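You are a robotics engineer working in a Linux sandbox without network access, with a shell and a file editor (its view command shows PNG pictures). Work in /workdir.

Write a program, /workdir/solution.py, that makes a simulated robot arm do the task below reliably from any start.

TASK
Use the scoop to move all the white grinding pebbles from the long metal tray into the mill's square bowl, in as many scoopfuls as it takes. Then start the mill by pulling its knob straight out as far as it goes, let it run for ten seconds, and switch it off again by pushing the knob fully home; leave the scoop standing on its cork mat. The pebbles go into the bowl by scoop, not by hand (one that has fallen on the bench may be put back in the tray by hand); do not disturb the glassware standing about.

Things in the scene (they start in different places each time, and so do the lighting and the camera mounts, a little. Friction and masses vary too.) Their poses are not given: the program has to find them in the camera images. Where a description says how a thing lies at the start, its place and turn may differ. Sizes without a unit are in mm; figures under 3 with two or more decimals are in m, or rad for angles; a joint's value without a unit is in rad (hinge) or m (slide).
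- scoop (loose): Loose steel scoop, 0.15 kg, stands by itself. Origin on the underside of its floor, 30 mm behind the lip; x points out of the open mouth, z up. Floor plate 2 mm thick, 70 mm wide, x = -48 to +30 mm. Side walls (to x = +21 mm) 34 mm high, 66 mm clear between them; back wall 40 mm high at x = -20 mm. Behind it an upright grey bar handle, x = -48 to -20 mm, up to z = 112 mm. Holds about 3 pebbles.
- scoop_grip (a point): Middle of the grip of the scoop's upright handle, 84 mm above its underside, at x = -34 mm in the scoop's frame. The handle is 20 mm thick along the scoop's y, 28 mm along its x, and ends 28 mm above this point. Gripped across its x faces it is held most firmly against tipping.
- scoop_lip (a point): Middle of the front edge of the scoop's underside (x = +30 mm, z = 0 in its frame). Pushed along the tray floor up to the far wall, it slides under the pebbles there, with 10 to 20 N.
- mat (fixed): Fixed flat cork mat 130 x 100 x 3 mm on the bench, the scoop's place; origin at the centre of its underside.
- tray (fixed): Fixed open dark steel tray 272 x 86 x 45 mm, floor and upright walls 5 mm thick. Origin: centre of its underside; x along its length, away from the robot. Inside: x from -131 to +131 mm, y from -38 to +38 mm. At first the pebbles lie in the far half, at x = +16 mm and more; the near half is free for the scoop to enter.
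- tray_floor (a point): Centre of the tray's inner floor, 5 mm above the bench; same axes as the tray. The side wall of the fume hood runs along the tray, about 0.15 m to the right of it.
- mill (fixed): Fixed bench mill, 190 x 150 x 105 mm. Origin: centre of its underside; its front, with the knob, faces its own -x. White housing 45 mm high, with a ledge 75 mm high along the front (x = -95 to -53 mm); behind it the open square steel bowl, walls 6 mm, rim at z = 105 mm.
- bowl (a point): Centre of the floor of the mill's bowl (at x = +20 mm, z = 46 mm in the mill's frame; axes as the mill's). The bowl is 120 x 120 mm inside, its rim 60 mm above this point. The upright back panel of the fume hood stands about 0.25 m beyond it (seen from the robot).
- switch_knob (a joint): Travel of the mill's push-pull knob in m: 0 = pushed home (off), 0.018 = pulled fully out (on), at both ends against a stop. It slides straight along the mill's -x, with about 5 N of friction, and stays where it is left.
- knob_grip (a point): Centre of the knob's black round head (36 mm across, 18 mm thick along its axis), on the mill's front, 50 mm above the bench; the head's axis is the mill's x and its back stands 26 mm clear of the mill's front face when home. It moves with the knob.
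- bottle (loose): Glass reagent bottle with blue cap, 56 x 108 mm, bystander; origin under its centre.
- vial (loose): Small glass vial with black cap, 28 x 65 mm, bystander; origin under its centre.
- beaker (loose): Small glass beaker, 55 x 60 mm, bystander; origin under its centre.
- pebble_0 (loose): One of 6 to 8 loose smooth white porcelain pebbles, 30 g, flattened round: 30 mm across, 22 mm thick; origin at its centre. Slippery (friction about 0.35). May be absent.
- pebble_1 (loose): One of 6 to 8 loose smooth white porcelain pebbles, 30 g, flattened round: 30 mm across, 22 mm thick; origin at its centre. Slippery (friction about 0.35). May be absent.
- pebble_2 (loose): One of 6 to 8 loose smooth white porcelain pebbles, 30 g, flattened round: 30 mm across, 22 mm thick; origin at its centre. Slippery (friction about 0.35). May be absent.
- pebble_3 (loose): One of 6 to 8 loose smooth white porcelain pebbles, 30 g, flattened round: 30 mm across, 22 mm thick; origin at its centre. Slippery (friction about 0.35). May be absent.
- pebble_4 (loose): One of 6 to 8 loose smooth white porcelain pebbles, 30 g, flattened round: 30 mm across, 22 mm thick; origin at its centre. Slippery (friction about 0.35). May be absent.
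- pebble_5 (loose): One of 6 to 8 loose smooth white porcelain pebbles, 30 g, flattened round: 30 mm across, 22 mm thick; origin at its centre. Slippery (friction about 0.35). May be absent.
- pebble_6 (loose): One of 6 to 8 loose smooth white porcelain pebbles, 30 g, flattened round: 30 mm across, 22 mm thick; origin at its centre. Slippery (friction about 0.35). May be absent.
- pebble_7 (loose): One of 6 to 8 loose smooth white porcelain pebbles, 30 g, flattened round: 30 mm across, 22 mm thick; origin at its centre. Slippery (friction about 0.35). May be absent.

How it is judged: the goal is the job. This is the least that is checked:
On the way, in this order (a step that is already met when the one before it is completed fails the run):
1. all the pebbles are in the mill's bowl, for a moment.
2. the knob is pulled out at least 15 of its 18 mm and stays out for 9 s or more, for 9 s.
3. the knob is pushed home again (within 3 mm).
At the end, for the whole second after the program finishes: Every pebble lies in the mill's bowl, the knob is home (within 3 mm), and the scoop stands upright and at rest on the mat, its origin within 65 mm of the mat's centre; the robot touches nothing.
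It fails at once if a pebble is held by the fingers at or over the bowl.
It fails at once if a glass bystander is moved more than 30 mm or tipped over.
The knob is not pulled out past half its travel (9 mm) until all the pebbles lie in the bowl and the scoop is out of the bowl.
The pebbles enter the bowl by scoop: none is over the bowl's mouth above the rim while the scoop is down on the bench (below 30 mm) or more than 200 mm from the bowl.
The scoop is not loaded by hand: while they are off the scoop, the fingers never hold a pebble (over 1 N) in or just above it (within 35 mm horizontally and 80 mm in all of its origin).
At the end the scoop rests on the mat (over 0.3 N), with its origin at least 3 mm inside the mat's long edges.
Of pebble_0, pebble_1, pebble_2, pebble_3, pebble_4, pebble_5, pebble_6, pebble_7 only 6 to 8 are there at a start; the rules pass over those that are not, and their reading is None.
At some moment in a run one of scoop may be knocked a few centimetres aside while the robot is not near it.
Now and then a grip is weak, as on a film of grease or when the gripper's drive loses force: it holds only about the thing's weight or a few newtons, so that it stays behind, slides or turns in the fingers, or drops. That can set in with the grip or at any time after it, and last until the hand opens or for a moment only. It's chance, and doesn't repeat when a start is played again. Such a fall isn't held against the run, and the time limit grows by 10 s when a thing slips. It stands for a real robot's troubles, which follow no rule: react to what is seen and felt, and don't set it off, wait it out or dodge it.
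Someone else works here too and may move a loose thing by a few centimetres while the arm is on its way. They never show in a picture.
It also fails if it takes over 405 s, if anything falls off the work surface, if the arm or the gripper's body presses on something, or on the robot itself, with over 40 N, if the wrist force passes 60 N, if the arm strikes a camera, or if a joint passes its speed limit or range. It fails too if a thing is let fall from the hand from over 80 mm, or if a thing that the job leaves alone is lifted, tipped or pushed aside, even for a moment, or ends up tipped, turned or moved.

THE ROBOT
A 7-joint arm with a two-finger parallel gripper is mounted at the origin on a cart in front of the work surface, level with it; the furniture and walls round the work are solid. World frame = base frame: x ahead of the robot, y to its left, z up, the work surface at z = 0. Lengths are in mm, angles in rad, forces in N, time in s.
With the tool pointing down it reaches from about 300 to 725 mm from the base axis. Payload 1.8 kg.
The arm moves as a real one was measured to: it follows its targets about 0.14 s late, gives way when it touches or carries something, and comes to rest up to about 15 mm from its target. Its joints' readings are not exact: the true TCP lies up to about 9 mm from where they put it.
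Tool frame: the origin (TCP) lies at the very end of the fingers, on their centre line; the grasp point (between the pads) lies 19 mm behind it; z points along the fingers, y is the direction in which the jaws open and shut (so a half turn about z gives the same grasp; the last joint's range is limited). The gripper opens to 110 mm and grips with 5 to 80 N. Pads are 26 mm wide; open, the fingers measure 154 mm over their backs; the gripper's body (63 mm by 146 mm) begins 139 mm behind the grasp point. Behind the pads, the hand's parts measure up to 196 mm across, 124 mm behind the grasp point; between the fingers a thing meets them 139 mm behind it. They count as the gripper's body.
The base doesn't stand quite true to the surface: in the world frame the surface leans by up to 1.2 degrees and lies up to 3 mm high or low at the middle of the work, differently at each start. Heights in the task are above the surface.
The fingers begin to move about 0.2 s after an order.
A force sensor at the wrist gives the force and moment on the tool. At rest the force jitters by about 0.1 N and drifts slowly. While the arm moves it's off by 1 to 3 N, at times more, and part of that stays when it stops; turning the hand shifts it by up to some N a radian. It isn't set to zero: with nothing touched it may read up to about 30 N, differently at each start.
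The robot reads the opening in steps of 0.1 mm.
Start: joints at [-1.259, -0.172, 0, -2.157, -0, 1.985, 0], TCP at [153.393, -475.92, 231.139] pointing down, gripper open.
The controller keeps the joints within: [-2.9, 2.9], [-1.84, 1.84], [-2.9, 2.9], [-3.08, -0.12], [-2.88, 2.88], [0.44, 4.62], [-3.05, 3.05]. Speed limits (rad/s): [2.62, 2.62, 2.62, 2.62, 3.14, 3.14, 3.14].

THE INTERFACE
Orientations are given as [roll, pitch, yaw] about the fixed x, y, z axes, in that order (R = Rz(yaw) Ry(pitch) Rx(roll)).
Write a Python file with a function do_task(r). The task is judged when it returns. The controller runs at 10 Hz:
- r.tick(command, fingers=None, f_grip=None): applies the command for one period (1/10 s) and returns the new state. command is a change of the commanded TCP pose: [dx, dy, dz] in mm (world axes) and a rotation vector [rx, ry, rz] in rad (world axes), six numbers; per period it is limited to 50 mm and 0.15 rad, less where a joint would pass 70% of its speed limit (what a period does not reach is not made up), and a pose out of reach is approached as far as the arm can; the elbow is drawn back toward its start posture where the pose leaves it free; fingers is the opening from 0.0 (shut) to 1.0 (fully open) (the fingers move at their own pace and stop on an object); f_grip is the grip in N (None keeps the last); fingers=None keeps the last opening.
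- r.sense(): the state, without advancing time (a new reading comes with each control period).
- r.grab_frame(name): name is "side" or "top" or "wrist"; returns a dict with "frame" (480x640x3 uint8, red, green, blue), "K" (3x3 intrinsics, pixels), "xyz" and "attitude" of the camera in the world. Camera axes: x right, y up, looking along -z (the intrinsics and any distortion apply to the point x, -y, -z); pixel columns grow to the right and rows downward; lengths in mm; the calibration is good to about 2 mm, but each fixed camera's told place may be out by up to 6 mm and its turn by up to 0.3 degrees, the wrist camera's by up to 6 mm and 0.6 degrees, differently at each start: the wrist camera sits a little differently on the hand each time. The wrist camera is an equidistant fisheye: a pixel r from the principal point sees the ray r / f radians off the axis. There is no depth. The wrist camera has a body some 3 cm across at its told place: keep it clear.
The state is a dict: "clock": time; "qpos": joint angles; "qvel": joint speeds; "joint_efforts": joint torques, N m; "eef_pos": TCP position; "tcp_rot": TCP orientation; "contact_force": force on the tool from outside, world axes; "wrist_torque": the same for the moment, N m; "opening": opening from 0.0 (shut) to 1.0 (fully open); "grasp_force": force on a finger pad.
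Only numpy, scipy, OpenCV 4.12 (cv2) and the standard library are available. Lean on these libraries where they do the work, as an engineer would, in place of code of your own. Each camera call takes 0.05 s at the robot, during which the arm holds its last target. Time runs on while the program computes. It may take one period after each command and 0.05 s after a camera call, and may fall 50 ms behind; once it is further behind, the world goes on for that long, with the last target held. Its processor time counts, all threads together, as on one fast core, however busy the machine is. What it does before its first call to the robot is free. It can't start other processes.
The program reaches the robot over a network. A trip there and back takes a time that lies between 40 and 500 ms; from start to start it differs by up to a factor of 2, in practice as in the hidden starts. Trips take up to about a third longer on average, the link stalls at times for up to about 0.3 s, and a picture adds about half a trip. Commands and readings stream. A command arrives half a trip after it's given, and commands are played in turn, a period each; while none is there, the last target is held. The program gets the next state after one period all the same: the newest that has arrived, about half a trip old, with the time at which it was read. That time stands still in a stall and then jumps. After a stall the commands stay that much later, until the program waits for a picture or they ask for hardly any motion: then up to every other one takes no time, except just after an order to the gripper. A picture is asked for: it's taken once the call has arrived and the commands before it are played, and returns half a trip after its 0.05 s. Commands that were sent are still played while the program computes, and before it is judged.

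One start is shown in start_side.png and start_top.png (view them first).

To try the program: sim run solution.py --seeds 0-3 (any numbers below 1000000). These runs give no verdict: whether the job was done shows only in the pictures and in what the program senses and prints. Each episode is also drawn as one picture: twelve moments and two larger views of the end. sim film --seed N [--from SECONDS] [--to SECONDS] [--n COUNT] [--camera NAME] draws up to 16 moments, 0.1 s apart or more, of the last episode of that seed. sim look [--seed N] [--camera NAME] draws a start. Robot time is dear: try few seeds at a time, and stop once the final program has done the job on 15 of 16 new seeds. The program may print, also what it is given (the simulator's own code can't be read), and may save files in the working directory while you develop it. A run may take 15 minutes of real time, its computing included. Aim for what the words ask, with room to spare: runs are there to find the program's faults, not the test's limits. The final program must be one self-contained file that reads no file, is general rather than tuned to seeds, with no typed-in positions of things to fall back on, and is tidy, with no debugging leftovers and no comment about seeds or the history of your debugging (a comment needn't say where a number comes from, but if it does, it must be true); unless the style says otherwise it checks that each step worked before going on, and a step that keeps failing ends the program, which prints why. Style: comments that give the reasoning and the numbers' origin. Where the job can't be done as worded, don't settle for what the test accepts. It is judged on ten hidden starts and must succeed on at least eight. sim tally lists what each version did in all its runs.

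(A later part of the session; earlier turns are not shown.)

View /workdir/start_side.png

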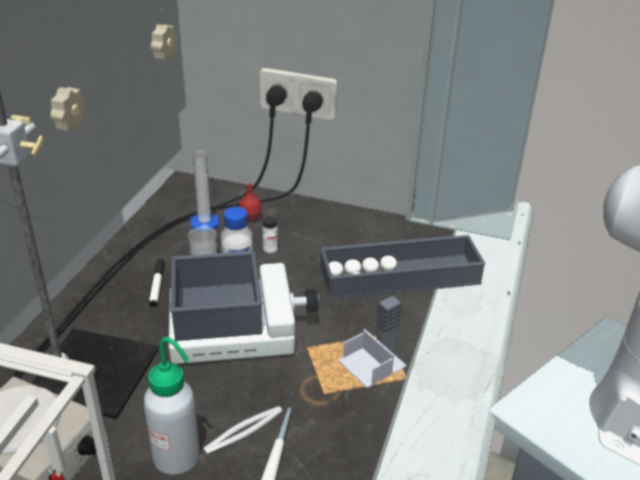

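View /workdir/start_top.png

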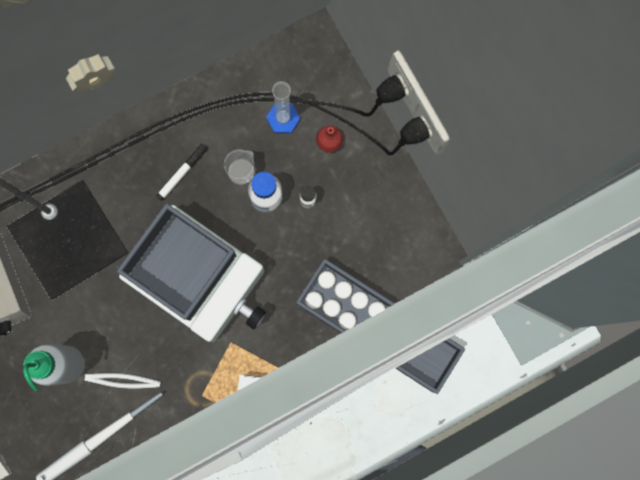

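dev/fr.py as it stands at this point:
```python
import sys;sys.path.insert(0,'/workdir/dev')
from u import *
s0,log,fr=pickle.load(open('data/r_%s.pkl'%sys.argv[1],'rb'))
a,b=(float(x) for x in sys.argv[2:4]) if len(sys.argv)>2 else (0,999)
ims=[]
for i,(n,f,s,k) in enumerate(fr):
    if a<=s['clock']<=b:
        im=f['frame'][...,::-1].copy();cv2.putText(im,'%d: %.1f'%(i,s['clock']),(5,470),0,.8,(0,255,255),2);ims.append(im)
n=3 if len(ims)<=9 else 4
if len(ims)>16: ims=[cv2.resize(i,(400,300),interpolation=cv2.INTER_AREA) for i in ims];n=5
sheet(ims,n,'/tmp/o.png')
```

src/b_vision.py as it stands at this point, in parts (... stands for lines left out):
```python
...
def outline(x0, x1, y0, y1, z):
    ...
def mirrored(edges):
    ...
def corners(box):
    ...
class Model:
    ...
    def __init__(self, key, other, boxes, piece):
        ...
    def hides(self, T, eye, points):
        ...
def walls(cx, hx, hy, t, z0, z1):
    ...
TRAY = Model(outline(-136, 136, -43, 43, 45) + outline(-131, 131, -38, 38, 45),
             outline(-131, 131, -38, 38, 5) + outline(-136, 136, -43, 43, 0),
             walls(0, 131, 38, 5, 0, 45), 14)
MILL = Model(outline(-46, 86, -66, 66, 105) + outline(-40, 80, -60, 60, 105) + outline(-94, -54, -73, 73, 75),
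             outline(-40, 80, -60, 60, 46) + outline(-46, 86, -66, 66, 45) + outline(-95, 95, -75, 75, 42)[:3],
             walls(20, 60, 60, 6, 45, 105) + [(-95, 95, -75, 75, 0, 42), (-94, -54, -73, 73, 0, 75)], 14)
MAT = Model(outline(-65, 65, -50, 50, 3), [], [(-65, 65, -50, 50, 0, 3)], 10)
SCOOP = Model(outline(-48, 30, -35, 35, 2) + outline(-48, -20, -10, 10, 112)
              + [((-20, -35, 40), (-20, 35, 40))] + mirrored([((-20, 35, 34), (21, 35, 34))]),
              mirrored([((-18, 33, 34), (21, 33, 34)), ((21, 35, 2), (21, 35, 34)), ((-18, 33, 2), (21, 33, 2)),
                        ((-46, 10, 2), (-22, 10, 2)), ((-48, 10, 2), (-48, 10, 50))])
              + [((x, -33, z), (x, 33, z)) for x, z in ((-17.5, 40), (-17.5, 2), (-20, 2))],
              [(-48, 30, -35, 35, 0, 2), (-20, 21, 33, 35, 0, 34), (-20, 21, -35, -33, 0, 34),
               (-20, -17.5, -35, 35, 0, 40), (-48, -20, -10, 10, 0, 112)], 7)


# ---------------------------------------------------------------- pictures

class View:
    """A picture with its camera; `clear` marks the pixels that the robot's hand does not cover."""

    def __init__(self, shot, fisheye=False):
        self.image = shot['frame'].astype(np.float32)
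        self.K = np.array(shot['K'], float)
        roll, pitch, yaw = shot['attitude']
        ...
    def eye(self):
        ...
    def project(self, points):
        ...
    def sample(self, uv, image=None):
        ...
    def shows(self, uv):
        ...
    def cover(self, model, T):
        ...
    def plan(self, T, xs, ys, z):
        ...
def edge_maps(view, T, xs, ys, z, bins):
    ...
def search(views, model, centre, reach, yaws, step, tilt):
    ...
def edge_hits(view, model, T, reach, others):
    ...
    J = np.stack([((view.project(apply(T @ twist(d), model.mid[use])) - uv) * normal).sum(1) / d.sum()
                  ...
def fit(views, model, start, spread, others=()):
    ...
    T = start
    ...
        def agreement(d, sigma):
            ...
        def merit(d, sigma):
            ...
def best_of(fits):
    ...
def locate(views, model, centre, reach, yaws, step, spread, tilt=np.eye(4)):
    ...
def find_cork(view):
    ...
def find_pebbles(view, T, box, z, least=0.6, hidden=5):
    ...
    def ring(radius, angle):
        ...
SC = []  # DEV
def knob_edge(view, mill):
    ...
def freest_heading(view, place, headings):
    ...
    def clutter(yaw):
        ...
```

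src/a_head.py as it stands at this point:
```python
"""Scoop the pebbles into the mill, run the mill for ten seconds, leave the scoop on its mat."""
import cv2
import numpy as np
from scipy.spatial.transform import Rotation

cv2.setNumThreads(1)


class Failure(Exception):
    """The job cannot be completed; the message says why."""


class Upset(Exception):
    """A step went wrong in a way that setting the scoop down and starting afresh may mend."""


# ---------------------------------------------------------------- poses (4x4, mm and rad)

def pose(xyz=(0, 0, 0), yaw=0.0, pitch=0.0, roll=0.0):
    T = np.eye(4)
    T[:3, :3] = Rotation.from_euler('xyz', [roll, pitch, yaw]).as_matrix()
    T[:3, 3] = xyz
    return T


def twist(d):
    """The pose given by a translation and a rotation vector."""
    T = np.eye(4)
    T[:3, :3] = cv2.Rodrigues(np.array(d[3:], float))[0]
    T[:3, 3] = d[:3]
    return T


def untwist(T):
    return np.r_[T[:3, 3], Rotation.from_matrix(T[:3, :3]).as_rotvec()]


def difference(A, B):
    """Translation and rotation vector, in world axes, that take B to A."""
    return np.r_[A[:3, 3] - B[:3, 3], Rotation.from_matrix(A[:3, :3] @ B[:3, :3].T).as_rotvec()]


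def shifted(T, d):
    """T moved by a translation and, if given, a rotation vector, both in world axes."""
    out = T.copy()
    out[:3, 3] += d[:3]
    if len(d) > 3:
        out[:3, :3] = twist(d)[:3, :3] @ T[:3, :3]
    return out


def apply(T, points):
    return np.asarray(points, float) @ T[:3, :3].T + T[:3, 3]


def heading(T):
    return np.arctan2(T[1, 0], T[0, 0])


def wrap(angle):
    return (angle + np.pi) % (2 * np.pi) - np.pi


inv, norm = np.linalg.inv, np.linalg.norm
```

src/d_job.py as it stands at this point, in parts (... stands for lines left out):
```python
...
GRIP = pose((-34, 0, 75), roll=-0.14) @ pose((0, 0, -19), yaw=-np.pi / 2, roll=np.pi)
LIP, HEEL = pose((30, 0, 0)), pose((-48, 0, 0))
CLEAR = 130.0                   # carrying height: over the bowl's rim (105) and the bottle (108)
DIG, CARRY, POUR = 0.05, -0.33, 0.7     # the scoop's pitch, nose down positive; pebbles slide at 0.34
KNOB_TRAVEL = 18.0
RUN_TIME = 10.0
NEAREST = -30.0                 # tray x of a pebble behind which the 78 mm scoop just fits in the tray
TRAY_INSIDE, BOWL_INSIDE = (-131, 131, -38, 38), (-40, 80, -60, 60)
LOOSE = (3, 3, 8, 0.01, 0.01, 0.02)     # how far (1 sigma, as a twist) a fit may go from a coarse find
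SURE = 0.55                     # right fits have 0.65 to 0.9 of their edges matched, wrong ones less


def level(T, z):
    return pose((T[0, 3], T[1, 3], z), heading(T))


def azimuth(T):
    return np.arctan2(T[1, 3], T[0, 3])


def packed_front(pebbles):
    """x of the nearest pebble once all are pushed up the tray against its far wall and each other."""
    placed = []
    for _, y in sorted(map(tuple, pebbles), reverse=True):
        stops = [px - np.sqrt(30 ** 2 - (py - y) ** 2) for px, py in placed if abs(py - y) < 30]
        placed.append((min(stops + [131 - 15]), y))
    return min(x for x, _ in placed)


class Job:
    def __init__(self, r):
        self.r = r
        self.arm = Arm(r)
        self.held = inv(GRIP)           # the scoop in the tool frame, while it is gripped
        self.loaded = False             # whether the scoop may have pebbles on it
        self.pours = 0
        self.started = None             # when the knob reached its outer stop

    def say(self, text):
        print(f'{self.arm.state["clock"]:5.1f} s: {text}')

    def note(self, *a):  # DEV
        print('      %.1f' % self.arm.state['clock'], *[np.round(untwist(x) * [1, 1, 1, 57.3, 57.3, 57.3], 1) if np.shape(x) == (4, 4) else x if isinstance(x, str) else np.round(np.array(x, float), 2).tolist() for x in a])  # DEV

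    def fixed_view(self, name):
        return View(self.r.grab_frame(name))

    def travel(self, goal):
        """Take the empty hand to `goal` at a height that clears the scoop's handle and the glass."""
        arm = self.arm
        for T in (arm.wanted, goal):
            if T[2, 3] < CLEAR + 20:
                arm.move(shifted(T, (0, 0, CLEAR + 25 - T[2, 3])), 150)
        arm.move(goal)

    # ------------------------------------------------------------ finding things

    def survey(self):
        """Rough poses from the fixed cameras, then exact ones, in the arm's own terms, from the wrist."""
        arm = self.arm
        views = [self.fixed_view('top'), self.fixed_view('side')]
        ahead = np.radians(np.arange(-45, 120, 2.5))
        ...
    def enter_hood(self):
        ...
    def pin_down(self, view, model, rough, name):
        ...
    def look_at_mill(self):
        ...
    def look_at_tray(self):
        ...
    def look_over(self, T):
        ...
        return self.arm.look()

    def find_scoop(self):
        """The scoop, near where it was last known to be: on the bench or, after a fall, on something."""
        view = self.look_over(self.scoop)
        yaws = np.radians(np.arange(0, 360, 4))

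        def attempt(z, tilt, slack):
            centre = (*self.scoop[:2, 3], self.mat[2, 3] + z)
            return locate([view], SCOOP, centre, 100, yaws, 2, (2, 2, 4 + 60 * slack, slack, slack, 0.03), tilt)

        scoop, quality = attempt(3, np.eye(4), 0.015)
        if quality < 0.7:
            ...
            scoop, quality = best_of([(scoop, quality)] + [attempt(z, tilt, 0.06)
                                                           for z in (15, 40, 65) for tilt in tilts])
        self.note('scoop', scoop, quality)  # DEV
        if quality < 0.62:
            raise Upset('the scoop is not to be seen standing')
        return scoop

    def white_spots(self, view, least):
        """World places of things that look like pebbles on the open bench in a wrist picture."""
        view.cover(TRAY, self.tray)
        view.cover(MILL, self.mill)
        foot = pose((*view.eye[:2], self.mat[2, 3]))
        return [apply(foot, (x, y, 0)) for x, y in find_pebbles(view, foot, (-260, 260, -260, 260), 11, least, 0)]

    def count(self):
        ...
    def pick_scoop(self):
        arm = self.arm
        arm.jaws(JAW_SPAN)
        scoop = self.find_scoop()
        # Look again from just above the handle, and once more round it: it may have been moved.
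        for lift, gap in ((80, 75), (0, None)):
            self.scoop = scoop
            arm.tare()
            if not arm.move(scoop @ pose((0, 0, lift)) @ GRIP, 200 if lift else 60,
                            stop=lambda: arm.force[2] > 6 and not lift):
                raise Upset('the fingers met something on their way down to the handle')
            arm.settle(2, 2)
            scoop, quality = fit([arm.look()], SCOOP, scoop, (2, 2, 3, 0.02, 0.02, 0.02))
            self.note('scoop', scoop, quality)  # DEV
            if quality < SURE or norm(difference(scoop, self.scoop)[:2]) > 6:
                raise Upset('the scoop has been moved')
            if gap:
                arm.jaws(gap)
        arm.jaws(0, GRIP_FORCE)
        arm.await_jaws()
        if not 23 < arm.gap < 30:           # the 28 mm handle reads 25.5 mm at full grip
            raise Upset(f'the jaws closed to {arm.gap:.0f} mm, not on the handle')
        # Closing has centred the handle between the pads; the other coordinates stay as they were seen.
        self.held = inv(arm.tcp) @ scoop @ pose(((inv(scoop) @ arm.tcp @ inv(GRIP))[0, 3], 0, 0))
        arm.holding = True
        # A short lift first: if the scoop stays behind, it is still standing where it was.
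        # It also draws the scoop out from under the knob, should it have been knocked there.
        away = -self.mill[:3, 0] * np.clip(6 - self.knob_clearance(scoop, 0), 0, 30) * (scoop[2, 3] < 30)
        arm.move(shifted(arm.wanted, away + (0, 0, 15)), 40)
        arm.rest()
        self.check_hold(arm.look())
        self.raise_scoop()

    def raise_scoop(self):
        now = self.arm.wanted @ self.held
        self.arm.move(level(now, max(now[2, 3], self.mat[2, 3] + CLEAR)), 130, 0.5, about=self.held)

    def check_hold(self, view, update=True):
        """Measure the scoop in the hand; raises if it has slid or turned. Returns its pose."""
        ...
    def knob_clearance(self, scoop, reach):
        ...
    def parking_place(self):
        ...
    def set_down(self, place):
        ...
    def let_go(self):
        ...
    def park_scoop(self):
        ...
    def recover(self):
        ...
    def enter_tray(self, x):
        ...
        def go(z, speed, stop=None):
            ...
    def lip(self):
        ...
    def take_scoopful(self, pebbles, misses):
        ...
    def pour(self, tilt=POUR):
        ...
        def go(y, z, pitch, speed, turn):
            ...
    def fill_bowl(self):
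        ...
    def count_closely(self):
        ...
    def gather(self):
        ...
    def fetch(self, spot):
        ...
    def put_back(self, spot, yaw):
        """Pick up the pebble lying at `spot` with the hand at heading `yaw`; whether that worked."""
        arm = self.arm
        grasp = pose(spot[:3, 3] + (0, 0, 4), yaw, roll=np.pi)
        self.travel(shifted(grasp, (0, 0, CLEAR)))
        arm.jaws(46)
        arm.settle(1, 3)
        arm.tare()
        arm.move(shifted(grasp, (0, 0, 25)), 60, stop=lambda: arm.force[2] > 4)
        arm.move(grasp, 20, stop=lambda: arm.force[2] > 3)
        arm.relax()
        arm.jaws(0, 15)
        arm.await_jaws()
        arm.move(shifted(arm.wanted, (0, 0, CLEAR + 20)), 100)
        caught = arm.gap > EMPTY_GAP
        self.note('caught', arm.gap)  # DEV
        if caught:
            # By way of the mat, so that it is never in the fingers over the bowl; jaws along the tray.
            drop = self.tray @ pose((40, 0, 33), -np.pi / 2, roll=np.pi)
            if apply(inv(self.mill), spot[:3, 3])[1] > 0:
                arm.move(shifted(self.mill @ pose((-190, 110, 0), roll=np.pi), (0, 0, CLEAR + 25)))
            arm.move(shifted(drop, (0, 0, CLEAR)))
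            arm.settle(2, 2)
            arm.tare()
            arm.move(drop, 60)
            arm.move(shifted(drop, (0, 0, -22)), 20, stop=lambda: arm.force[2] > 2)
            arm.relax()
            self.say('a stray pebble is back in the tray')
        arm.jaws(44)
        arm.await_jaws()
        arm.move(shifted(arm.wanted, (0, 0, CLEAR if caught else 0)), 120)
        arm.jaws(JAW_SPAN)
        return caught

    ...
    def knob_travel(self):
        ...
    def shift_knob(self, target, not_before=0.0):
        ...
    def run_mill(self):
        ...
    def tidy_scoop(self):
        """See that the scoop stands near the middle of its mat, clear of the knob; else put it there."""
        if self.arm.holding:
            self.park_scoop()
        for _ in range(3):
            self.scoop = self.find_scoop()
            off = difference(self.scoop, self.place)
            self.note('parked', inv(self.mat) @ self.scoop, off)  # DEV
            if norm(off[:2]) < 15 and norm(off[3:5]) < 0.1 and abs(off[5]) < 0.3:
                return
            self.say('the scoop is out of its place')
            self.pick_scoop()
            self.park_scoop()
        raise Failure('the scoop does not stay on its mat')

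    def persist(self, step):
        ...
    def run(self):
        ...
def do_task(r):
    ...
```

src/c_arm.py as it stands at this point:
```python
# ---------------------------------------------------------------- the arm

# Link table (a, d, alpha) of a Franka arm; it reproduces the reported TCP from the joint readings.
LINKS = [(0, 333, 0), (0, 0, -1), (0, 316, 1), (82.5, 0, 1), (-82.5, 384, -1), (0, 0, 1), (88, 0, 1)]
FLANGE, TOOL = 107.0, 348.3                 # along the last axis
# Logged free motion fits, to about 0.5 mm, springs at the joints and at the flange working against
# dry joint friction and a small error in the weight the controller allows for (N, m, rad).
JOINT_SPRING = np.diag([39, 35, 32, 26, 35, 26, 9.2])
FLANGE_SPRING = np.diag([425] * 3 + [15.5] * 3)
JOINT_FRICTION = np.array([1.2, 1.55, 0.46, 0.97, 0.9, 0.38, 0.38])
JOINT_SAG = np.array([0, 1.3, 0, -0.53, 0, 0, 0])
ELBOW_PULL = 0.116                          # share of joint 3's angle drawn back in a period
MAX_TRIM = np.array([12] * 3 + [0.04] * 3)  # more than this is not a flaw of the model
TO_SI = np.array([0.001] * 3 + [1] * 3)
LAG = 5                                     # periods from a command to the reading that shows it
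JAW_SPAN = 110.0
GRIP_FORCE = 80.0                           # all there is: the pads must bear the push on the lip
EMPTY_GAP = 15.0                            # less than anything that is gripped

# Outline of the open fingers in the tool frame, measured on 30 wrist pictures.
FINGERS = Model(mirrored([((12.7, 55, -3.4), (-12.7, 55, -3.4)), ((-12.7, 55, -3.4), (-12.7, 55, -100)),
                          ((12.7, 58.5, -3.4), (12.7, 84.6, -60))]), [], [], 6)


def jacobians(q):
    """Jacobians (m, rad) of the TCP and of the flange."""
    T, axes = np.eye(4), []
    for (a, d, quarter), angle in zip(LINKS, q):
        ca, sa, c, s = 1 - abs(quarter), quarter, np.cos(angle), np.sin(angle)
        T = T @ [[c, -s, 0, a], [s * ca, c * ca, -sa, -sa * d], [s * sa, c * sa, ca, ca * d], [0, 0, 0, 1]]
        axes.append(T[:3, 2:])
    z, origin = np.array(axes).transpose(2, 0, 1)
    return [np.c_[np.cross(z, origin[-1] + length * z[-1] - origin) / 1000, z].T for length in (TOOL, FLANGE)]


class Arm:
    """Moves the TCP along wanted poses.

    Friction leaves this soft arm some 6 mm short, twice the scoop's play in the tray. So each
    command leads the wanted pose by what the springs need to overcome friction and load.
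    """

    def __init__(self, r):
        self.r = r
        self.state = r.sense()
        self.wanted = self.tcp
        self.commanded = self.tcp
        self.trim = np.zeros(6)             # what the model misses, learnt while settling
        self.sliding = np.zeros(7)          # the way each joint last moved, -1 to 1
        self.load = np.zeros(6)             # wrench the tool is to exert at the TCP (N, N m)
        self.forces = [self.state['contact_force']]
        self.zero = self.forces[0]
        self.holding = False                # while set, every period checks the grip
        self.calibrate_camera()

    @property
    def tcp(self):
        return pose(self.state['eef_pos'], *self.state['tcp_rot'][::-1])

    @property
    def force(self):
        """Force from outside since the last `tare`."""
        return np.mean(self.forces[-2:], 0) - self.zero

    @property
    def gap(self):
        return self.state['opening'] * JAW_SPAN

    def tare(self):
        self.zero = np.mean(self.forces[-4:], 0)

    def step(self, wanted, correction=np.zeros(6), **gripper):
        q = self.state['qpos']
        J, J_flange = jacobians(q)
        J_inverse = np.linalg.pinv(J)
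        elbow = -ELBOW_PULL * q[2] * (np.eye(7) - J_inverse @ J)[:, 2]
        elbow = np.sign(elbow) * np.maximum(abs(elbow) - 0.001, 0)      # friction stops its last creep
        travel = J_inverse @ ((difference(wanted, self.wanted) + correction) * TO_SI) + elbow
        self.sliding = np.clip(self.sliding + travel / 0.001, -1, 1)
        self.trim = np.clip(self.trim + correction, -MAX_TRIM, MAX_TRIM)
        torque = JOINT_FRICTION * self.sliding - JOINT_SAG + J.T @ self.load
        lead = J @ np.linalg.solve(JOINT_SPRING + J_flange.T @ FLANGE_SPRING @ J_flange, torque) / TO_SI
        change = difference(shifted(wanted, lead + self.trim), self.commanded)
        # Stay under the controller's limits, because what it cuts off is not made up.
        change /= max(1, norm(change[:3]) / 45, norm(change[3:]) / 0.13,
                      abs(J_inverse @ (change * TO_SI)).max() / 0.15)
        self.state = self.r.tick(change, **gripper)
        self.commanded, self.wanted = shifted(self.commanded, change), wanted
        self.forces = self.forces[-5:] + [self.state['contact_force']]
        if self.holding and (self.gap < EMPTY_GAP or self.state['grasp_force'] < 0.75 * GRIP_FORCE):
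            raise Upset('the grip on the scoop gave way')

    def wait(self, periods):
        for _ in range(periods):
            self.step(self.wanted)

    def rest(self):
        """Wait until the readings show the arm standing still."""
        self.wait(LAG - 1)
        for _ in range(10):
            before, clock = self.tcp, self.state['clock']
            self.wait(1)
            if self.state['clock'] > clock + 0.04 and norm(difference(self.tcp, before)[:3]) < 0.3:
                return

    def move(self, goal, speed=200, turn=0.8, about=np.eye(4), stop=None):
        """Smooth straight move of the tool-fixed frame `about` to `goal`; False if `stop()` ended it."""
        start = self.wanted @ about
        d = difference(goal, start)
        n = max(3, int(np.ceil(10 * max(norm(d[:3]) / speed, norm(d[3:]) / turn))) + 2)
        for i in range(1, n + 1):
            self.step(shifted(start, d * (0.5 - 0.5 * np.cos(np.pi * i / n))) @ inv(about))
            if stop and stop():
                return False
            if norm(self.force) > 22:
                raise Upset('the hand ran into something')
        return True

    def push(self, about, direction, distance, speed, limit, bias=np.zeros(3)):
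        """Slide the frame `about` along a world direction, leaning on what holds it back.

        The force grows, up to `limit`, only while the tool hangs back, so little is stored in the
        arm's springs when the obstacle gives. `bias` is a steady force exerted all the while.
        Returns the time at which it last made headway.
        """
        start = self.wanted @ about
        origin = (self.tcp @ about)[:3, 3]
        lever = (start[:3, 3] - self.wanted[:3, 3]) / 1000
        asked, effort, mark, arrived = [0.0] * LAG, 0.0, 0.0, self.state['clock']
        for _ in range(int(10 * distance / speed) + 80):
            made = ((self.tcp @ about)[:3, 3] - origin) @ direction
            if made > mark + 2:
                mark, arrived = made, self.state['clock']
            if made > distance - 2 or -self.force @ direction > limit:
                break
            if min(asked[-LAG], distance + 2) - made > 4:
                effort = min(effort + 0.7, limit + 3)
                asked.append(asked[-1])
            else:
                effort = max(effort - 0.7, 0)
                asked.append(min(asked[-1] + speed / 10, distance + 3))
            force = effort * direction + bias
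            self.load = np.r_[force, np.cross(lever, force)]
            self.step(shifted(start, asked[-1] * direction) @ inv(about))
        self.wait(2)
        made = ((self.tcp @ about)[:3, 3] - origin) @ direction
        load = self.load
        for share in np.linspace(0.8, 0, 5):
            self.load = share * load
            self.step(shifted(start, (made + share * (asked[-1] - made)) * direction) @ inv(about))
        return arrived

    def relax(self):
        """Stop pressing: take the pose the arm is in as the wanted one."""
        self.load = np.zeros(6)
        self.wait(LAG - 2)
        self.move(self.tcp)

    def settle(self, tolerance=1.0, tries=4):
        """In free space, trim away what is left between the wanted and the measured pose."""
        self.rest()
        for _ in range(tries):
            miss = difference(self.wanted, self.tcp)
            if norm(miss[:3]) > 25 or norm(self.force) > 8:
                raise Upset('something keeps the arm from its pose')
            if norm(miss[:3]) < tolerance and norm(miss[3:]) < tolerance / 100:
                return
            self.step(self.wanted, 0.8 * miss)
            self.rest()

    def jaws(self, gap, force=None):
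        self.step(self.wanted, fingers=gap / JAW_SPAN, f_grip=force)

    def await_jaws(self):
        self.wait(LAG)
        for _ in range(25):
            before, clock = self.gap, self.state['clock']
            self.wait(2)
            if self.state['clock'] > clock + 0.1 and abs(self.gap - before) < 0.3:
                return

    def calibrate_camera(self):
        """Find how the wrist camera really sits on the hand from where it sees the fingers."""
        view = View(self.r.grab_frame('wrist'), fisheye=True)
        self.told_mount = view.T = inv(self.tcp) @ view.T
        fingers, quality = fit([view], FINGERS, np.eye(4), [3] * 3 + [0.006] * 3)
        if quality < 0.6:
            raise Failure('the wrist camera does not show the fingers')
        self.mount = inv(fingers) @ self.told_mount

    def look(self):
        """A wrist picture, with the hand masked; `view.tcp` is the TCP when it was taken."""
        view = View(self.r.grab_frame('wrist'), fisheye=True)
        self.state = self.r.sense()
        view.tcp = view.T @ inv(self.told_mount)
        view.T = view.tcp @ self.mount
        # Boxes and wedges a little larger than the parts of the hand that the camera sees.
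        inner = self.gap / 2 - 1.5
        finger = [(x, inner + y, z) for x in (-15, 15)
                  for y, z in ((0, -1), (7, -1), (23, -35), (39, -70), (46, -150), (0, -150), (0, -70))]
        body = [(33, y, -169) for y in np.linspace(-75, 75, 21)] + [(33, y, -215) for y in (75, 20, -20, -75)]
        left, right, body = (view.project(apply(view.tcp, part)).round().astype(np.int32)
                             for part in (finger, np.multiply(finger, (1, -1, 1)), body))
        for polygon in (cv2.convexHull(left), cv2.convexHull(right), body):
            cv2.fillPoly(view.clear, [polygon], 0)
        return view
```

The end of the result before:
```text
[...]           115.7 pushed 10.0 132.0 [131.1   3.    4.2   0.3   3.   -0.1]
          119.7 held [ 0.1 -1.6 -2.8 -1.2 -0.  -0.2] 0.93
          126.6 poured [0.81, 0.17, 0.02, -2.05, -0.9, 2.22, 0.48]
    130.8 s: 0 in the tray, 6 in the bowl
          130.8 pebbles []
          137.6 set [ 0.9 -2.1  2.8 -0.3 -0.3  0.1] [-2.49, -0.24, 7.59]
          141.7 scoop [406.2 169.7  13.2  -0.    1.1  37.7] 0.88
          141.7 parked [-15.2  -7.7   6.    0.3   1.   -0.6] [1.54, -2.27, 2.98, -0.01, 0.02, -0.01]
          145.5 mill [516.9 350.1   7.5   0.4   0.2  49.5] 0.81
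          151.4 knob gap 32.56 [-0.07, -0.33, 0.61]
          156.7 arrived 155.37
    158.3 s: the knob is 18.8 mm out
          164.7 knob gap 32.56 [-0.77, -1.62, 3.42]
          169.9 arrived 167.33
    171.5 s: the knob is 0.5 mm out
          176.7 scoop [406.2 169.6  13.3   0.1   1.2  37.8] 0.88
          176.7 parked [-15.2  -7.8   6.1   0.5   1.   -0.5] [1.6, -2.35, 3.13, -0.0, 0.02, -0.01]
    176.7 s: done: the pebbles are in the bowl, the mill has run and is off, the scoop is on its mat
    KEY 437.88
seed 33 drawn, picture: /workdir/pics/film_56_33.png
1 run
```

```bash
cd /workdir; sim film --seed 32 --from 54.8 --to 59 --n 12 | tail -1; python3 dev/fr.py 396.61 55 100
```

View /tmp/o.png

```text
picture: /workdir/pics/part_2_32.png
```

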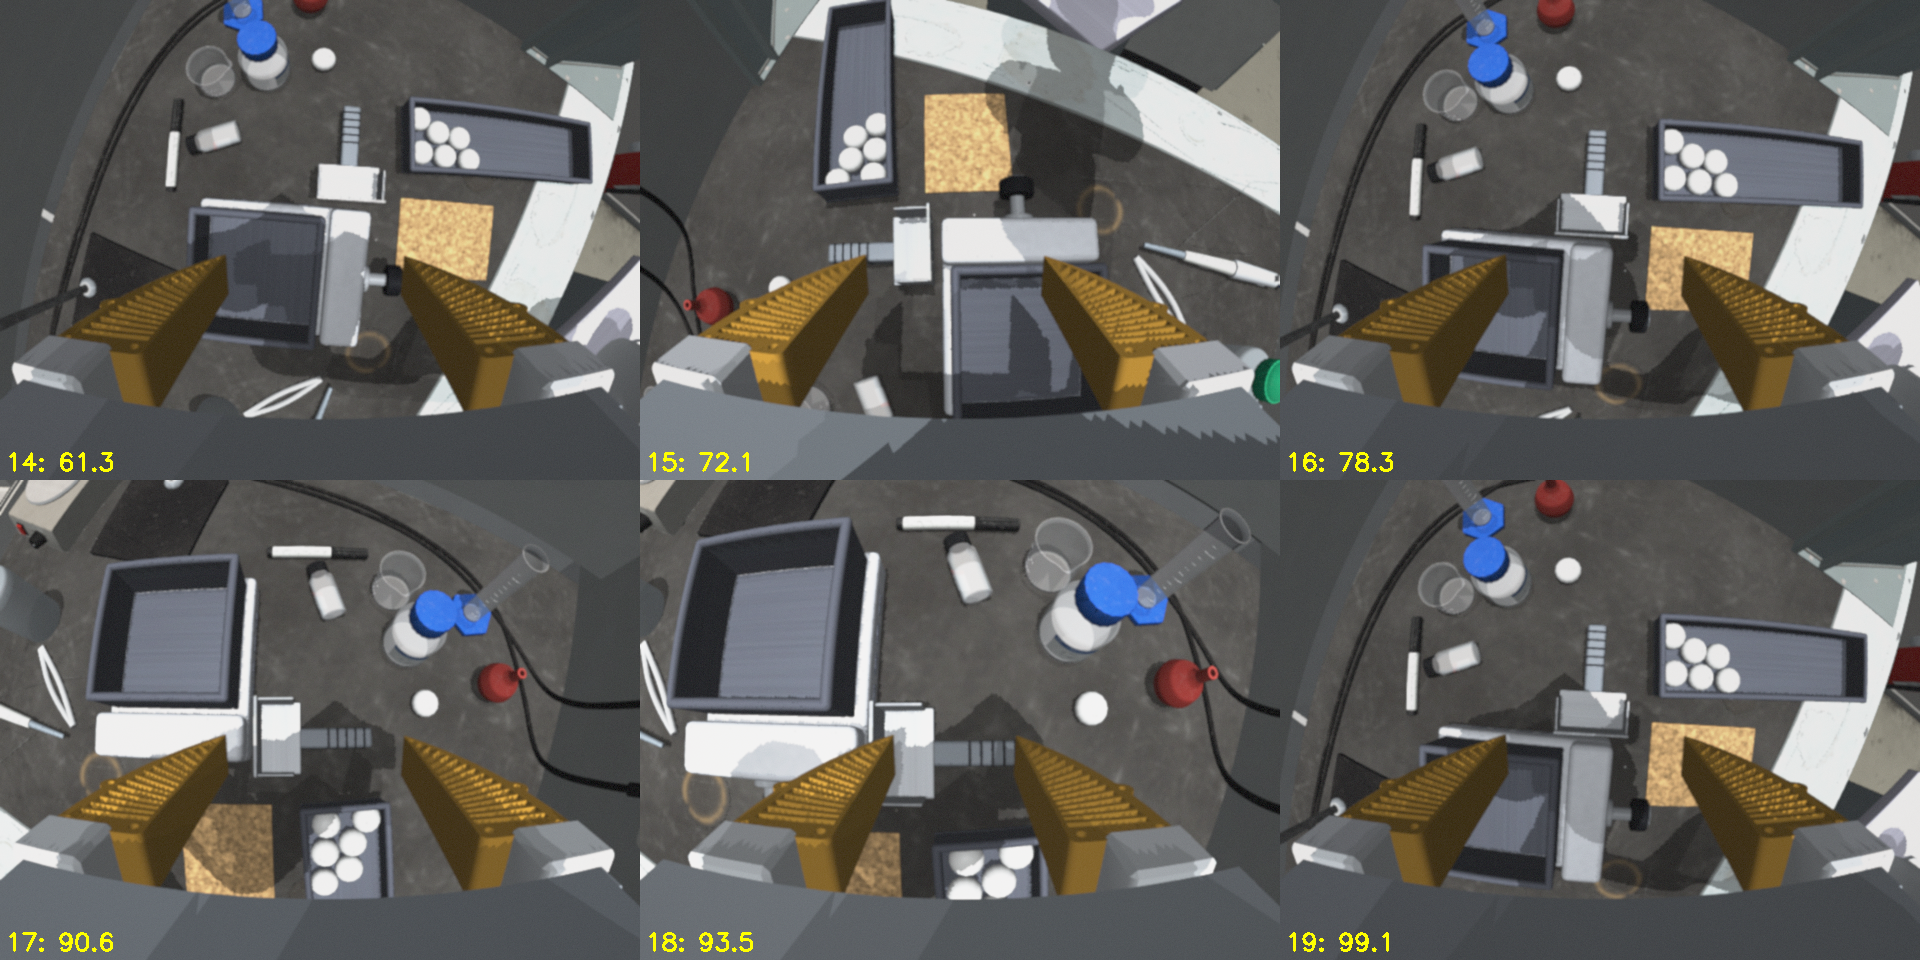

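```bash
cd /workdir; cat src/*.py | grep -v "# DEV" > solution.py; cat dev/u.py; grep -n "def " dev/armsim.py
```

```text
import pickle,glob,numpy as np,cv2
from scipy.spatial.transform import Rotation as Rot
def Rm(a): return Rot.from_euler('xyz',a).as_matrix()
def proj(f,P,fish=False):
    P=np.asarray(P,float);c=(P-f['xyz'])@Rm(f['attitude'])*[1,-1,-1];K=np.array(f['K'])
    if fish:
        r=np.hypot(c[...,0],c[...,1]);s=np.arctan2(r,c[...,2])/np.maximum(r,1e-9)
    else: s=1/c[...,2]
    return np.stack([K[0,0]*c[...,0]*s+K[0,2],K[1,1]*c[...,1]*s+K[1,2]],-1)
def ray(f,uv):
    K=np.array(f['K']);d=np.array([(uv[0]-K[0,2])/K[0,0],-(uv[1]-K[1,2])/K[1,1],-1]);return Rm(f['attitude'])@d
def onz(f,uv,z):
    d=ray(f,uv);return f['xyz']+d*(z-f['xyz'][2])/d[2]
def ortho(f,z,x0=0,x1=900,y0=-450,y1=550,fish=False,s=1):
    X,Y=np.meshgrid(np.arange(x1,x0,-s),np.arange(y1,y0,-s),indexing='ij')
    uv=proj(f,np.stack([X,Y,np.full(X.shape,z)],-1),fish).astype(np.float32)
    im=cv2.remap(f['frame'],uv[...,0],uv[...,1],cv2.INTER_LINEAR)[...,::-1].copy()
    for x in range(-1000,1001,100):
        i=int((x1-x)/s);cv2.line(im,(0,i),(3000,i),(0,255,255),1);cv2.putText(im,str(x),(0,i),0,.4,(0,255,255))
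        j=int((y1-x)/s);cv2.line(im,(j,0),(j,3000),(0,255,255),1);cv2.putText(im,str(x),(j,12),0,.4,(0,255,255))
    return im
def sheet(ims,n,path):
    ims=list(ims)
    while len(ims)%n: ims.append(0*ims[0])
    cv2.imwrite(path,np.vstack([np.hstack(ims[i:i+n]) for i in range(0,len(ims),n)]))
def plot(series,path,W=1600,H=220):
    out=[]
    for name,t,Y in series:
        Y=np.asarray(Y,float).reshape(len(t),-1);im=np.full((H,W,3),255,np.uint8);lo,hi=np.nanmin(Y),np.nanmax(Y)+1e-9;t=np.asarray(t)
        fy=lambda y:(H-10-(y-lo)/(hi-lo)*(H-20));fx=lambda x:60+(x-t[0])/(t[-1]-t[0])*(W-70)
        for v in np.linspace(lo,hi,5): cv2.line(im,(60,int(fy(v))),(W,int(fy(v))),(225,)*3);cv2.putText(im,'%.3g'%v,(0,int(fy(v))+4),0,.4,0)
        st=max(1,int((t[-1]-t[0])/25))
        for v in range(int(t[0])+1,int(t[-1])+1,st): cv2.line(im,(int(fx(v)),0),(int(fx(v)),H),(225,)*3);cv2.putText(im,str(v),(int(fx(v)),H-2),0,.35,0)
        if lo<0<hi: cv2.line(im,(60,int(fy(0))),(W,int(fy(0))),(120,)*3)
        for k in range(Y.shape[1]): cv2.polylines(im,[np.c_[fx(t),fy(Y[:,k])].astype(np.int32)],False,[(0,0,220),(0,160,0),(220,0,0),(0,160,200),(200,0,200),(200,160,0),(0,0,0)][k],1,cv2.LINE_AA)
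        cv2.putText(im,name,(70,14),0,.5,0);out.append(im)
    cv2.imwrite(path,np.vstack(out))
def fk(q):
    a=[0,0,0,82.5,-82.5,0,88];dd=[333,0,316,0,384,0,0];al=np.array([0,-1,1,1,-1,1,1])*np.pi/2
    T=np.eye(4);out=[]
    for i in range(7):
        ca,sa,c,s=np.cos(al[i]),np.sin(al[i]),np.cos(q[i]),np.sin(q[i])
        T=T@np.array([[c,-s,0,a[i]],[s*ca,c*ca,-sa,-sa*dd[i]],[s*sa,c*sa,ca,ca*dd[i]],[0,0,0,1]]);out.append(T)
    return out
def jac(q):
    o=fk(q);p=o[-1][:3,3]+348.3*o[-1][:3,2]
    return np.array([np.r_[np.cross(T[:3,2],p-T[:3,3]),T[:3,2]] for T in o]).T
def load(*parts):
    g={}
    exec(''.join(open(p).read() for p in sorted(glob.glob('/workdir/src/*.py'))),g)
    import types;return types.SimpleNamespace(**g)
def overlay(S,v,items,z=1,crop=None):
    im=cv2.resize(np.clip(v.image[...,::-1]*np.where(v.clear,1,.6)[...,None],0,255).astype(np.uint8),None,fx=z,fy=z,interpolation=cv2.INTER_CUBIC)
    for m,T in items:
        mid=S.apply(T,m.mid);ok=~m.hides(T,v.eye,mid)
        a=(v.project(S.apply(T,m.mid-.6*m.half))+.5)*z-.5;b=(v.project(S.apply(T,m.mid+.6*m.half))+.5)*z-.5
        for p,q in zip(a[ok],b[ok]): cv2.line(im,tuple((p*16).astype(int)),tuple((q*16).astype(int)),(0,0,255),1,cv2.LINE_AA,4)
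    if crop is not None:
        c,h=crop;x,y=((v.project(c))*z).astype(int);im=cv2.getRectSubPix(im,(2*h,2*h),(int(x),int(y)))
    return im
def sp(S,T): 
    e=Rot.from_matrix(T[:3,:3]).as_euler('xyz',degrees=True);return '(%.1f %.1f %.1f | %.1f %.1f %.1f)'%(*T[:3,3],*e)
class Replay:
    def __init__(s,f,st): s.f,s.s=f,st
    def sense(s): return s.s
    def grab_frame(s,n): return s.f
def wrist(S,f0,s0):
    r=Replay(f0,s0);a=S.Arm(r)
    def look(f,s): r.f,r.s=f,s;return a.look()
    return look
def run(S,key):
    s0,log,fr=pickle.load(open('/workdir/data/r_%s.pkl'%key,'rb'));look=wrist(S,fr[0][1],s0)
    return [look(f,s) if n=='wrist' else S.View(f) for n,f,s,k in fr],[s['clock'] for n,f,s,k in fr]
def tw(S,x,y,z,a,b,c): return S.twist(np.r_[x,y,z,np.radians([a,b,c])])
5:    def __init__(s,seed):
7:    def st(s):
9:    def sense(s): return s.hist[-3]
10:    def tick(s,c,**k):
```

```bash
cd /workdir; cat > dev/lie.py <<'E'
import sys,time;sys.path.insert(0,'dev')
from u import *
S=load();V,t=run(S,'396.61');ims=[]
pose=S.pose
for k in (14,16,17):
    v=V[k];best=[]
    for name,tilt,z in (('up',np.eye(4),3),('L',pose(roll=np.pi/2),35),('R',pose(roll=-np.pi/2),35),('L2',pose(roll=1.9),33),('R2',pose(roll=-1.9),33),('back',pose(pitch=-np.pi/2),48),('front',pose(pitch=1.9),30)):
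        t0=time.time();T,q=S.locate([v],S.SCOOP,(500,190,6+z),130,np.radians(np.arange(0,360,4)),2,(2,2,6,.05,.05,.05),tilt)
        print(k,name,S.sp(S,T) if hasattr(S,'sp') else sp(S,T),round(q,2),round(time.time()-t0,2));best.append((q,name,T))
    T=max(best,key=lambda b:b[0])[2];ims.append(overlay(S,v,[(S.SCOOP,T)],3,(T[:3,3],300)))
sheet(ims,3,'/tmp/o.png')
E
python3 dev/lie.py
```

View /tmp/o.png

```text
14 up (525.9 96.3 9.6 | -3.4 0.1 -35.2) 0.56 0.15
14 L (487.2 252.9 40.5 | 89.0 -1.1 52.5) 0.55 0.27
14 R (469.1 169.6 40.8 | -92.0 0.0 -128.3) 0.68 0.28
14 L2 (541.1 231.9 38.7 | 112.2 -0.8 52.4) 0.61 0.27
14 R2 (530.8 109.1 39.0 | -109.1 1.4 -33.8) 0.67 0.28
14 back (520.1 241.2 55.2 | 8.5 -86.5 133.2) 0.79 0.26
14 front (526.2 123.9 35.7 | 164.3 71.8 41.1) 0.58 0.28
16 up (528.6 232.4 14.5 | -3.9 4.6 -37.8) 0.63 0.14
16 L (471.8 163.8 40.2 | 92.9 -0.5 52.9) 0.64 0.28
16 R (530.7 108.4 41.4 | -93.4 -0.2 -35.6) 0.67 0.28
16 L2 (513.6 117.1 39.9 | 107.9 1.4 146.7) 0.67 0.29
16 R2 (538.2 106.4 39.8 | -111.0 0.3 -35.4) 0.57 0.29
16 back (521.0 239.9 55.3 | 100.4 -89.5 41.8) 0.94 0.3
16 front (519.3 99.3 34.3 | 177.9 68.3 -126.7) 0.61 0.31
17 up (529.4 230.6 6.2 | -2.1 2.1 -38.1) 0.67 0.15
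17 L (486.9 290.8 40.5 | 88.0 -5.8 140.0) 0.7 0.3
17 R (564.6 293.6 41.1 | -88.1 -1.1 50.4) 0.76 0.29
17 L2 (486.4 275.9 40.9 | 105.1 -5.4 141.8) 0.7 0.29
17 R2 (553.5 311.4 40.1 | -105.7 -5.6 49.7) 0.61 0.3
17 back (521.6 237.7 55.8 | -101.2 -88.7 -116.6) 0.95 0.28
17 front (518.4 97.2 33.6 | 175.7 70.2 -130.0) 0.56 0.31
```

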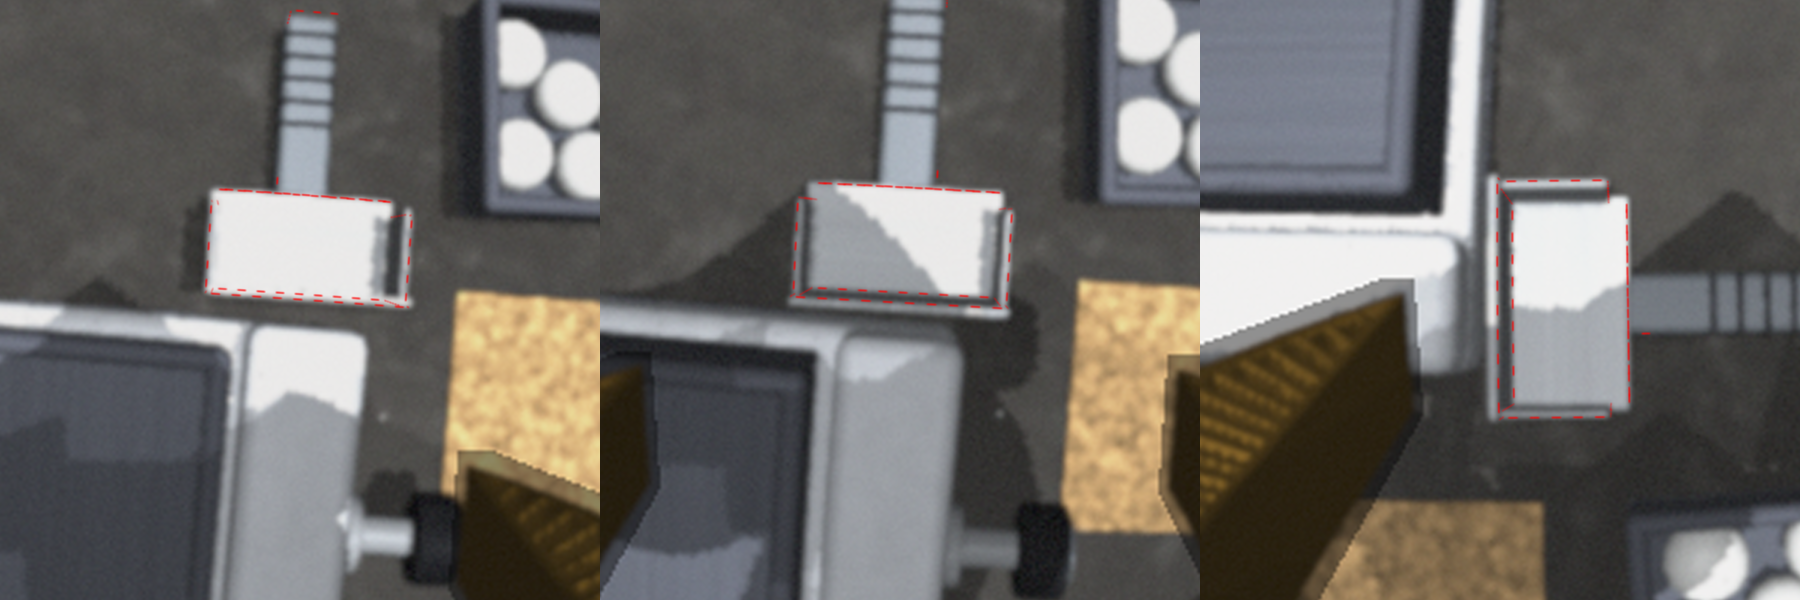

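```bash
cd /workdir; python3 - <<'E'
p='src/b_vision.py'; s=open(p).read()
old=s[s.index("SCOOP = Model("):s.index("\n\n# ---------------------------------------------------------------- pictures")]
new='''

def scoop_model(more_key):
    return Model(outline(-48, 30, -35, 35, 2) + outline(-48, -20, -10, 10, 112) + [((-20, -35, 40), (-20, 35, 40))]
                 + mirrored([((-20, 35, 34), (21, 35, 34))] + more_key),
                 mirrored([((-18, 33, 34), (21, 33, 34)), ((21, 35, 2), (21, 35, 34)), ((-18, 33, 2), (21, 33, 2)),
                           ((-46, 10, 2), (-22, 10, 2)), ((-48, 10, 2), (-48, 10, 50))])
                 + [((x, -33, z), (x, 33, z)) for x, z in ((-17.5, 40), (-17.5, 2), (-20, 2))],
                 [(-48, 30, -35, 35, 0, 2), (-20, 21, 33, 35, 0, 34), (-20, 21, -35, -33, 0, 34),
                  (-20, -17.5, -35, 35, 0, 40), (-48, -20, -10, 10, 0, 112)], 7)


SCOOP = scoop_model([])
FALLEN = scoop_model([((x, 10, 50), (x, 10, 112)) for x in (-48, -20)])     # its handle shows full length
'''
s=s.replace(old,new)
open(p,'w').write(s)

p='src/a_head.py'; s=open(p).read()
s=s.replace('''def wrap(angle):''','''def azimuth(T):
    return np.arctan2(T[1, 3], T[0, 3])


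def wrap(angle):''')
open(p,'w').write(s)

p='src/c_arm.py'; s=open(p).read()
s=s.replace('''        start = self.wanted @ about
        d = difference(goal, start)
''','''        # The last joint ends half a turn from "hand in line with the arm": unwind rather than cross that.
        now, then = (wrap(heading(T) - azimuth(T)) for T in (self.wanted, goal @ inv(about)))
        if abs(then - now) > 3:
            self.move(shifted(self.wanted @ about, (0, 0, 0, 0, 0, -0.95 * now)), about=about)
        start = self.wanted @ about
        d = difference(goal, start)
''')
open(p,'w').write(s)

p='src/d_job.py'; s=open(p).read()
s=s.replace('''def azimuth(T):
    return np.arctan2(T[1, 3], T[0, 3])


''','')
old=s[s.index("        def attempt(z, tilt, slack):"):s.index("    def white_spots")]
new='''        def attempt(model, z, tilt, slack):
            centre = (*self.scoop[:2, 3], self.mat[2, 3] + z)
            return locate([view], model, centre, 130, yaws, 2, (2, 2, 4 + 60 * slack, slack, slack, 0.03), tilt)

        scoop, quality = attempt(SCOOP, 3, np.eye(4), 0.015)
        if quality < 0.76:
            # After a fall it may lie on its back or side, or stand askew on pebbles or a rim.
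            lying = [(48, pose(pitch=-np.pi / 2))] + [(35, pose(roll=a)) for a in (-1.85, -1.6, 1.6, 1.85)]
            askew = [np.eye(4)] + [twist((0, 0, 0, k * np.cos(a), k * np.sin(a), 0))
                                   for k, n in ((0.22, 4), (0.45, 8)) for a in np.arange(n) * 2 * np.pi / n]
            scoop, quality = best_of([(scoop, quality)] + [attempt(FALLEN, z, tilt, 0.05) for z, tilt in lying]
                                     + [attempt(SCOOP, z, tilt, 0.06) for z in (15, 40, 65) for tilt in askew])
        self.note('scoop', scoop, quality)  # DEV
        self.scoop = scoop
        if quality < 0.7:
            raise Upset('the scoop is not to be seen')
        return scoop

'''
s=s.replace(old,new)
s=s.replace('''        scoop = self.find_scoop()
        # Look again''','''        scoop = self.find_scoop()
        if scoop[2, 2] < 0.5:
            self.say('the scoop has fallen over')
            self.stand_up(scoop)
            return self.pick_scoop()
        # Look again''')
s=s.replace('''    def raise_scoop(self):''','''    def stand_up(self, scoop):
        """Pick up the fallen scoop by its handle and stand it on the mat, the hand laid over to the left."""
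        arm = self.arm
        # Of the quarter turn, 0.3 rad comes from leaning to the handle's end and 1.15 from laying over.
        grasp = pose(apply(scoop, (-34, 0, 88)) - (0, 0, 6), np.arctan2(scoop[1, 2], scoop[0, 2]), 0.3, np.pi)
        stand = self.place @ pose((0, -34, 88), -np.pi / 2, -1.15, np.pi)
        self.reach_down(grasp, 54)
        arm.jaws(0, GRIP_FORCE)
        arm.await_jaws()
        if arm.gap < EMPTY_GAP:
            raise Upset('the jaws missed the handle of the fallen scoop')
        self.held, self.loaded = inv(arm.tcp) @ scoop, False
        arm.move(shifted(arm.wanted, (0, 0, CLEAR + 80)), 130)
        arm.move(shifted(stand, (0, 0, CLEAR)), 130, 0.6)
        arm.settle(3, 2)
        arm.tare()
        self.set_down(stand @ self.held)

    def raise_scoop(self):''')
s=s.replace('''        grasp = pose(spot[:3, 3] + (0, 0, 4), yaw, roll=np.pi)
        self.travel(shifted(grasp, (0, 0, CLEAR)))
        arm.jaws(46)
        arm.settle(1, 3)
        arm.tare()
        arm.move(shifted(grasp, (0, 0, 25)), 60, stop=lambda: arm.force[2] > 4)
        arm.move(grasp, 20, stop=lambda: arm.force[2] > 3)
        arm.relax()
''','''        self.reach_down(pose(spot[:3, 3] + (0, 0, 4), yaw, roll=np.pi), 46)
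''')
s=s.replace('''    # ------------------------------------------------------------ finding things
''','''    def reach_down(self, grasp, gap):
        """Bring the jaws, open to `gap`, down round something that lies low; stop early on touch."""
        arm = self.arm
        self.travel(shifted(grasp, (0, 0, CLEAR)))
        arm.jaws(gap)
        arm.settle(1, 3)
        arm.tare()
        if arm.move(shifted(grasp, (0, 0, 25)), 60, stop=lambda: arm.force[2] > 4):
            arm.move(grasp, 20, stop=lambda: arm.force[2] > 3)
        arm.relax()

    # ------------------------------------------------------------ finding things
''')
open(p,'w').write(s)
E
cat > dev/lie.py <<'E'
import sys,time;sys.path.insert(0,'dev')
from u import *
S=load();V,t=run(S,'396.61');ims=[]
pose=S.pose
s0,log,fr=pickle.load(open('data/r_396.61.pkl','rb'));print(s0['tcp_rot'],s0['qpos'])
for k in (14,16,17,19):
    v=V[k];best=[]
    for name,tilt,z in (('L',pose(roll=1.6),35),('R',pose(roll=-1.6),35),('L2',pose(roll=1.85),35),('R2',pose(roll=-1.85),35),('back',pose(pitch=-np.pi/2),48)):
        t0=time.time();T,q=S.locate([v],S.FALLEN,(500,190,6+z),130,np.radians(np.arange(0,360,4)),2,(2,2,7,.05,.05,.03),tilt)
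        print(k,name,sp(S,T),round(q,2),round(time.time()-t0,2));best.append((q,name,T))
# reach check
from scipy.optimize import least_squares
for mat in (pose((406,160,6),.9),pose((451,143,5),.9),pose((413,185,5),.66),pose((380,170,5),1.1)):
    G=mat@pose((0,-34,88),-np.pi/2,-1.15,np.pi);q=np.array([.3,0,0,-2.3,0,2.3,1])
    G0=mat@S.GRIP
    for a in np.linspace(0,1,20):
        Ga=S.shifted(G0,a*S.difference(G,G0))
        for _ in range(20):
            T=fk(q)[-1]@pose((0,0,348.3))
            if a==0 and _==0: pass
            J=jac(q);d=S.difference(Ga,T);Ji=np.linalg.pinv(J*np.r_[[.001]*3,1,1,1][:,None]);q=q+.5*Ji@(d*S.TO_SI)-.1*q[2]*(np.eye(7)-Ji@(J*np.r_[[.001]*3,1,1,1][:,None]))[:,2]
    print(q.round(2),[T[:3,3].round() for T in fk(q)[3:]])
E
python3 dev/lie.py
```

```text
[ 3.14158649e+00 -3.56586355e-04 -1.25897113e+00] [-1.25899477e+00 -1.72494915e-01  2.91076263e-05 -2.15727972e+00
 -1.27491987e-06  1.98514139e+00  5.54721563e-06]
14 L (543.7 188.2 41.1 | 90.4 0.2 -33.6) 0.55 0.3
14 R (498.8 233.5 41.3 | -90.9 1.8 142.4) 0.74 0.3
14 L2 (454.1 211.6 41.5 | 103.6 -0.2 139.0) 0.63 0.35
14 R2 (504.4 236.7 41.2 | -101.9 0.4 141.3) 0.66 0.34
14 back (520.0 241.1 55.0 | 15.0 -86.5 127.0) 0.74 0.3
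16 L (488.1 173.6 40.3 | 90.9 -2.1 -130.0) 0.64 0.29
16 R (498.9 226.5 41.4 | -89.5 -0.5 142.1) 0.63 0.28
16 L2 (518.7 141.9 41.8 | 105.3 2.1 -38.1) 0.57 0.32
16 R2 (485.5 209.9 40.7 | -108.5 -1.9 141.8) 0.65 0.34
16 back (521.2 240.2 55.0 | -104.2 -89.5 -113.3) 0.88 0.29
17 L (492.9 292.4 41.9 | 87.0 3.4 140.0) 0.76 0.28
17 R (566.6 292.7 41.2 | -91.7 -1.0 50.4) 0.75 0.27
17 L2 (501.7 308.2 41.5 | 103.9 -6.1 141.0) 0.68 0.34
17 R2 (553.8 303.0 41.6 | -103.4 -1.1 49.0) 0.65 0.34
17 back (521.7 237.8 55.4 | -98.5 -88.4 -119.4) 0.89 0.27
19 L (398.5 86.9 41.4 | 91.8 -1.0 145.0) 0.66 0.28
19 R (492.7 219.1 41.5 | -90.4 -0.1 144.0) 0.65 0.28
19 L2 (400.8 90.4 41.4 | 101.3 -0.9 145.2) 0.67 0.33
19 R2 (533.6 105.2 41.9 | -104.2 0.7 -35.2) 0.65 0.33
19 back (521.4 240.0 55.0 | -100.4 -89.4 -117.2) 0.88 0.29
[ 0.99  0.13  0.01 -2.62 -1.32  1.92  2.73] [array([ 68., 104., 635.]), array([188., 289., 310.]), array([188., 289., 310.]), array([184., 336., 236.])]
[ 0.86  0.16  0.01 -2.59 -1.43  1.97  2.71] [array([ 87., 101., 631.]), array([231., 271., 308.]), array([231., 271., 308.]), array([229., 319., 235.])]
[ 1.01  0.31  0.   -2.35 -1.08  1.79  2.68] [array([ 93., 147., 609.]), array([228., 360., 307.]), array([228., 360., 307.]), array([239., 409., 235.])]
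[ 1.05  0.02  0.01 -2.79 -1.46  1.98  2.78] [array([ 44.,  79., 647.]), array([143., 256., 310.]), array([143., 256., 310.]), array([127., 299., 235.])]
```

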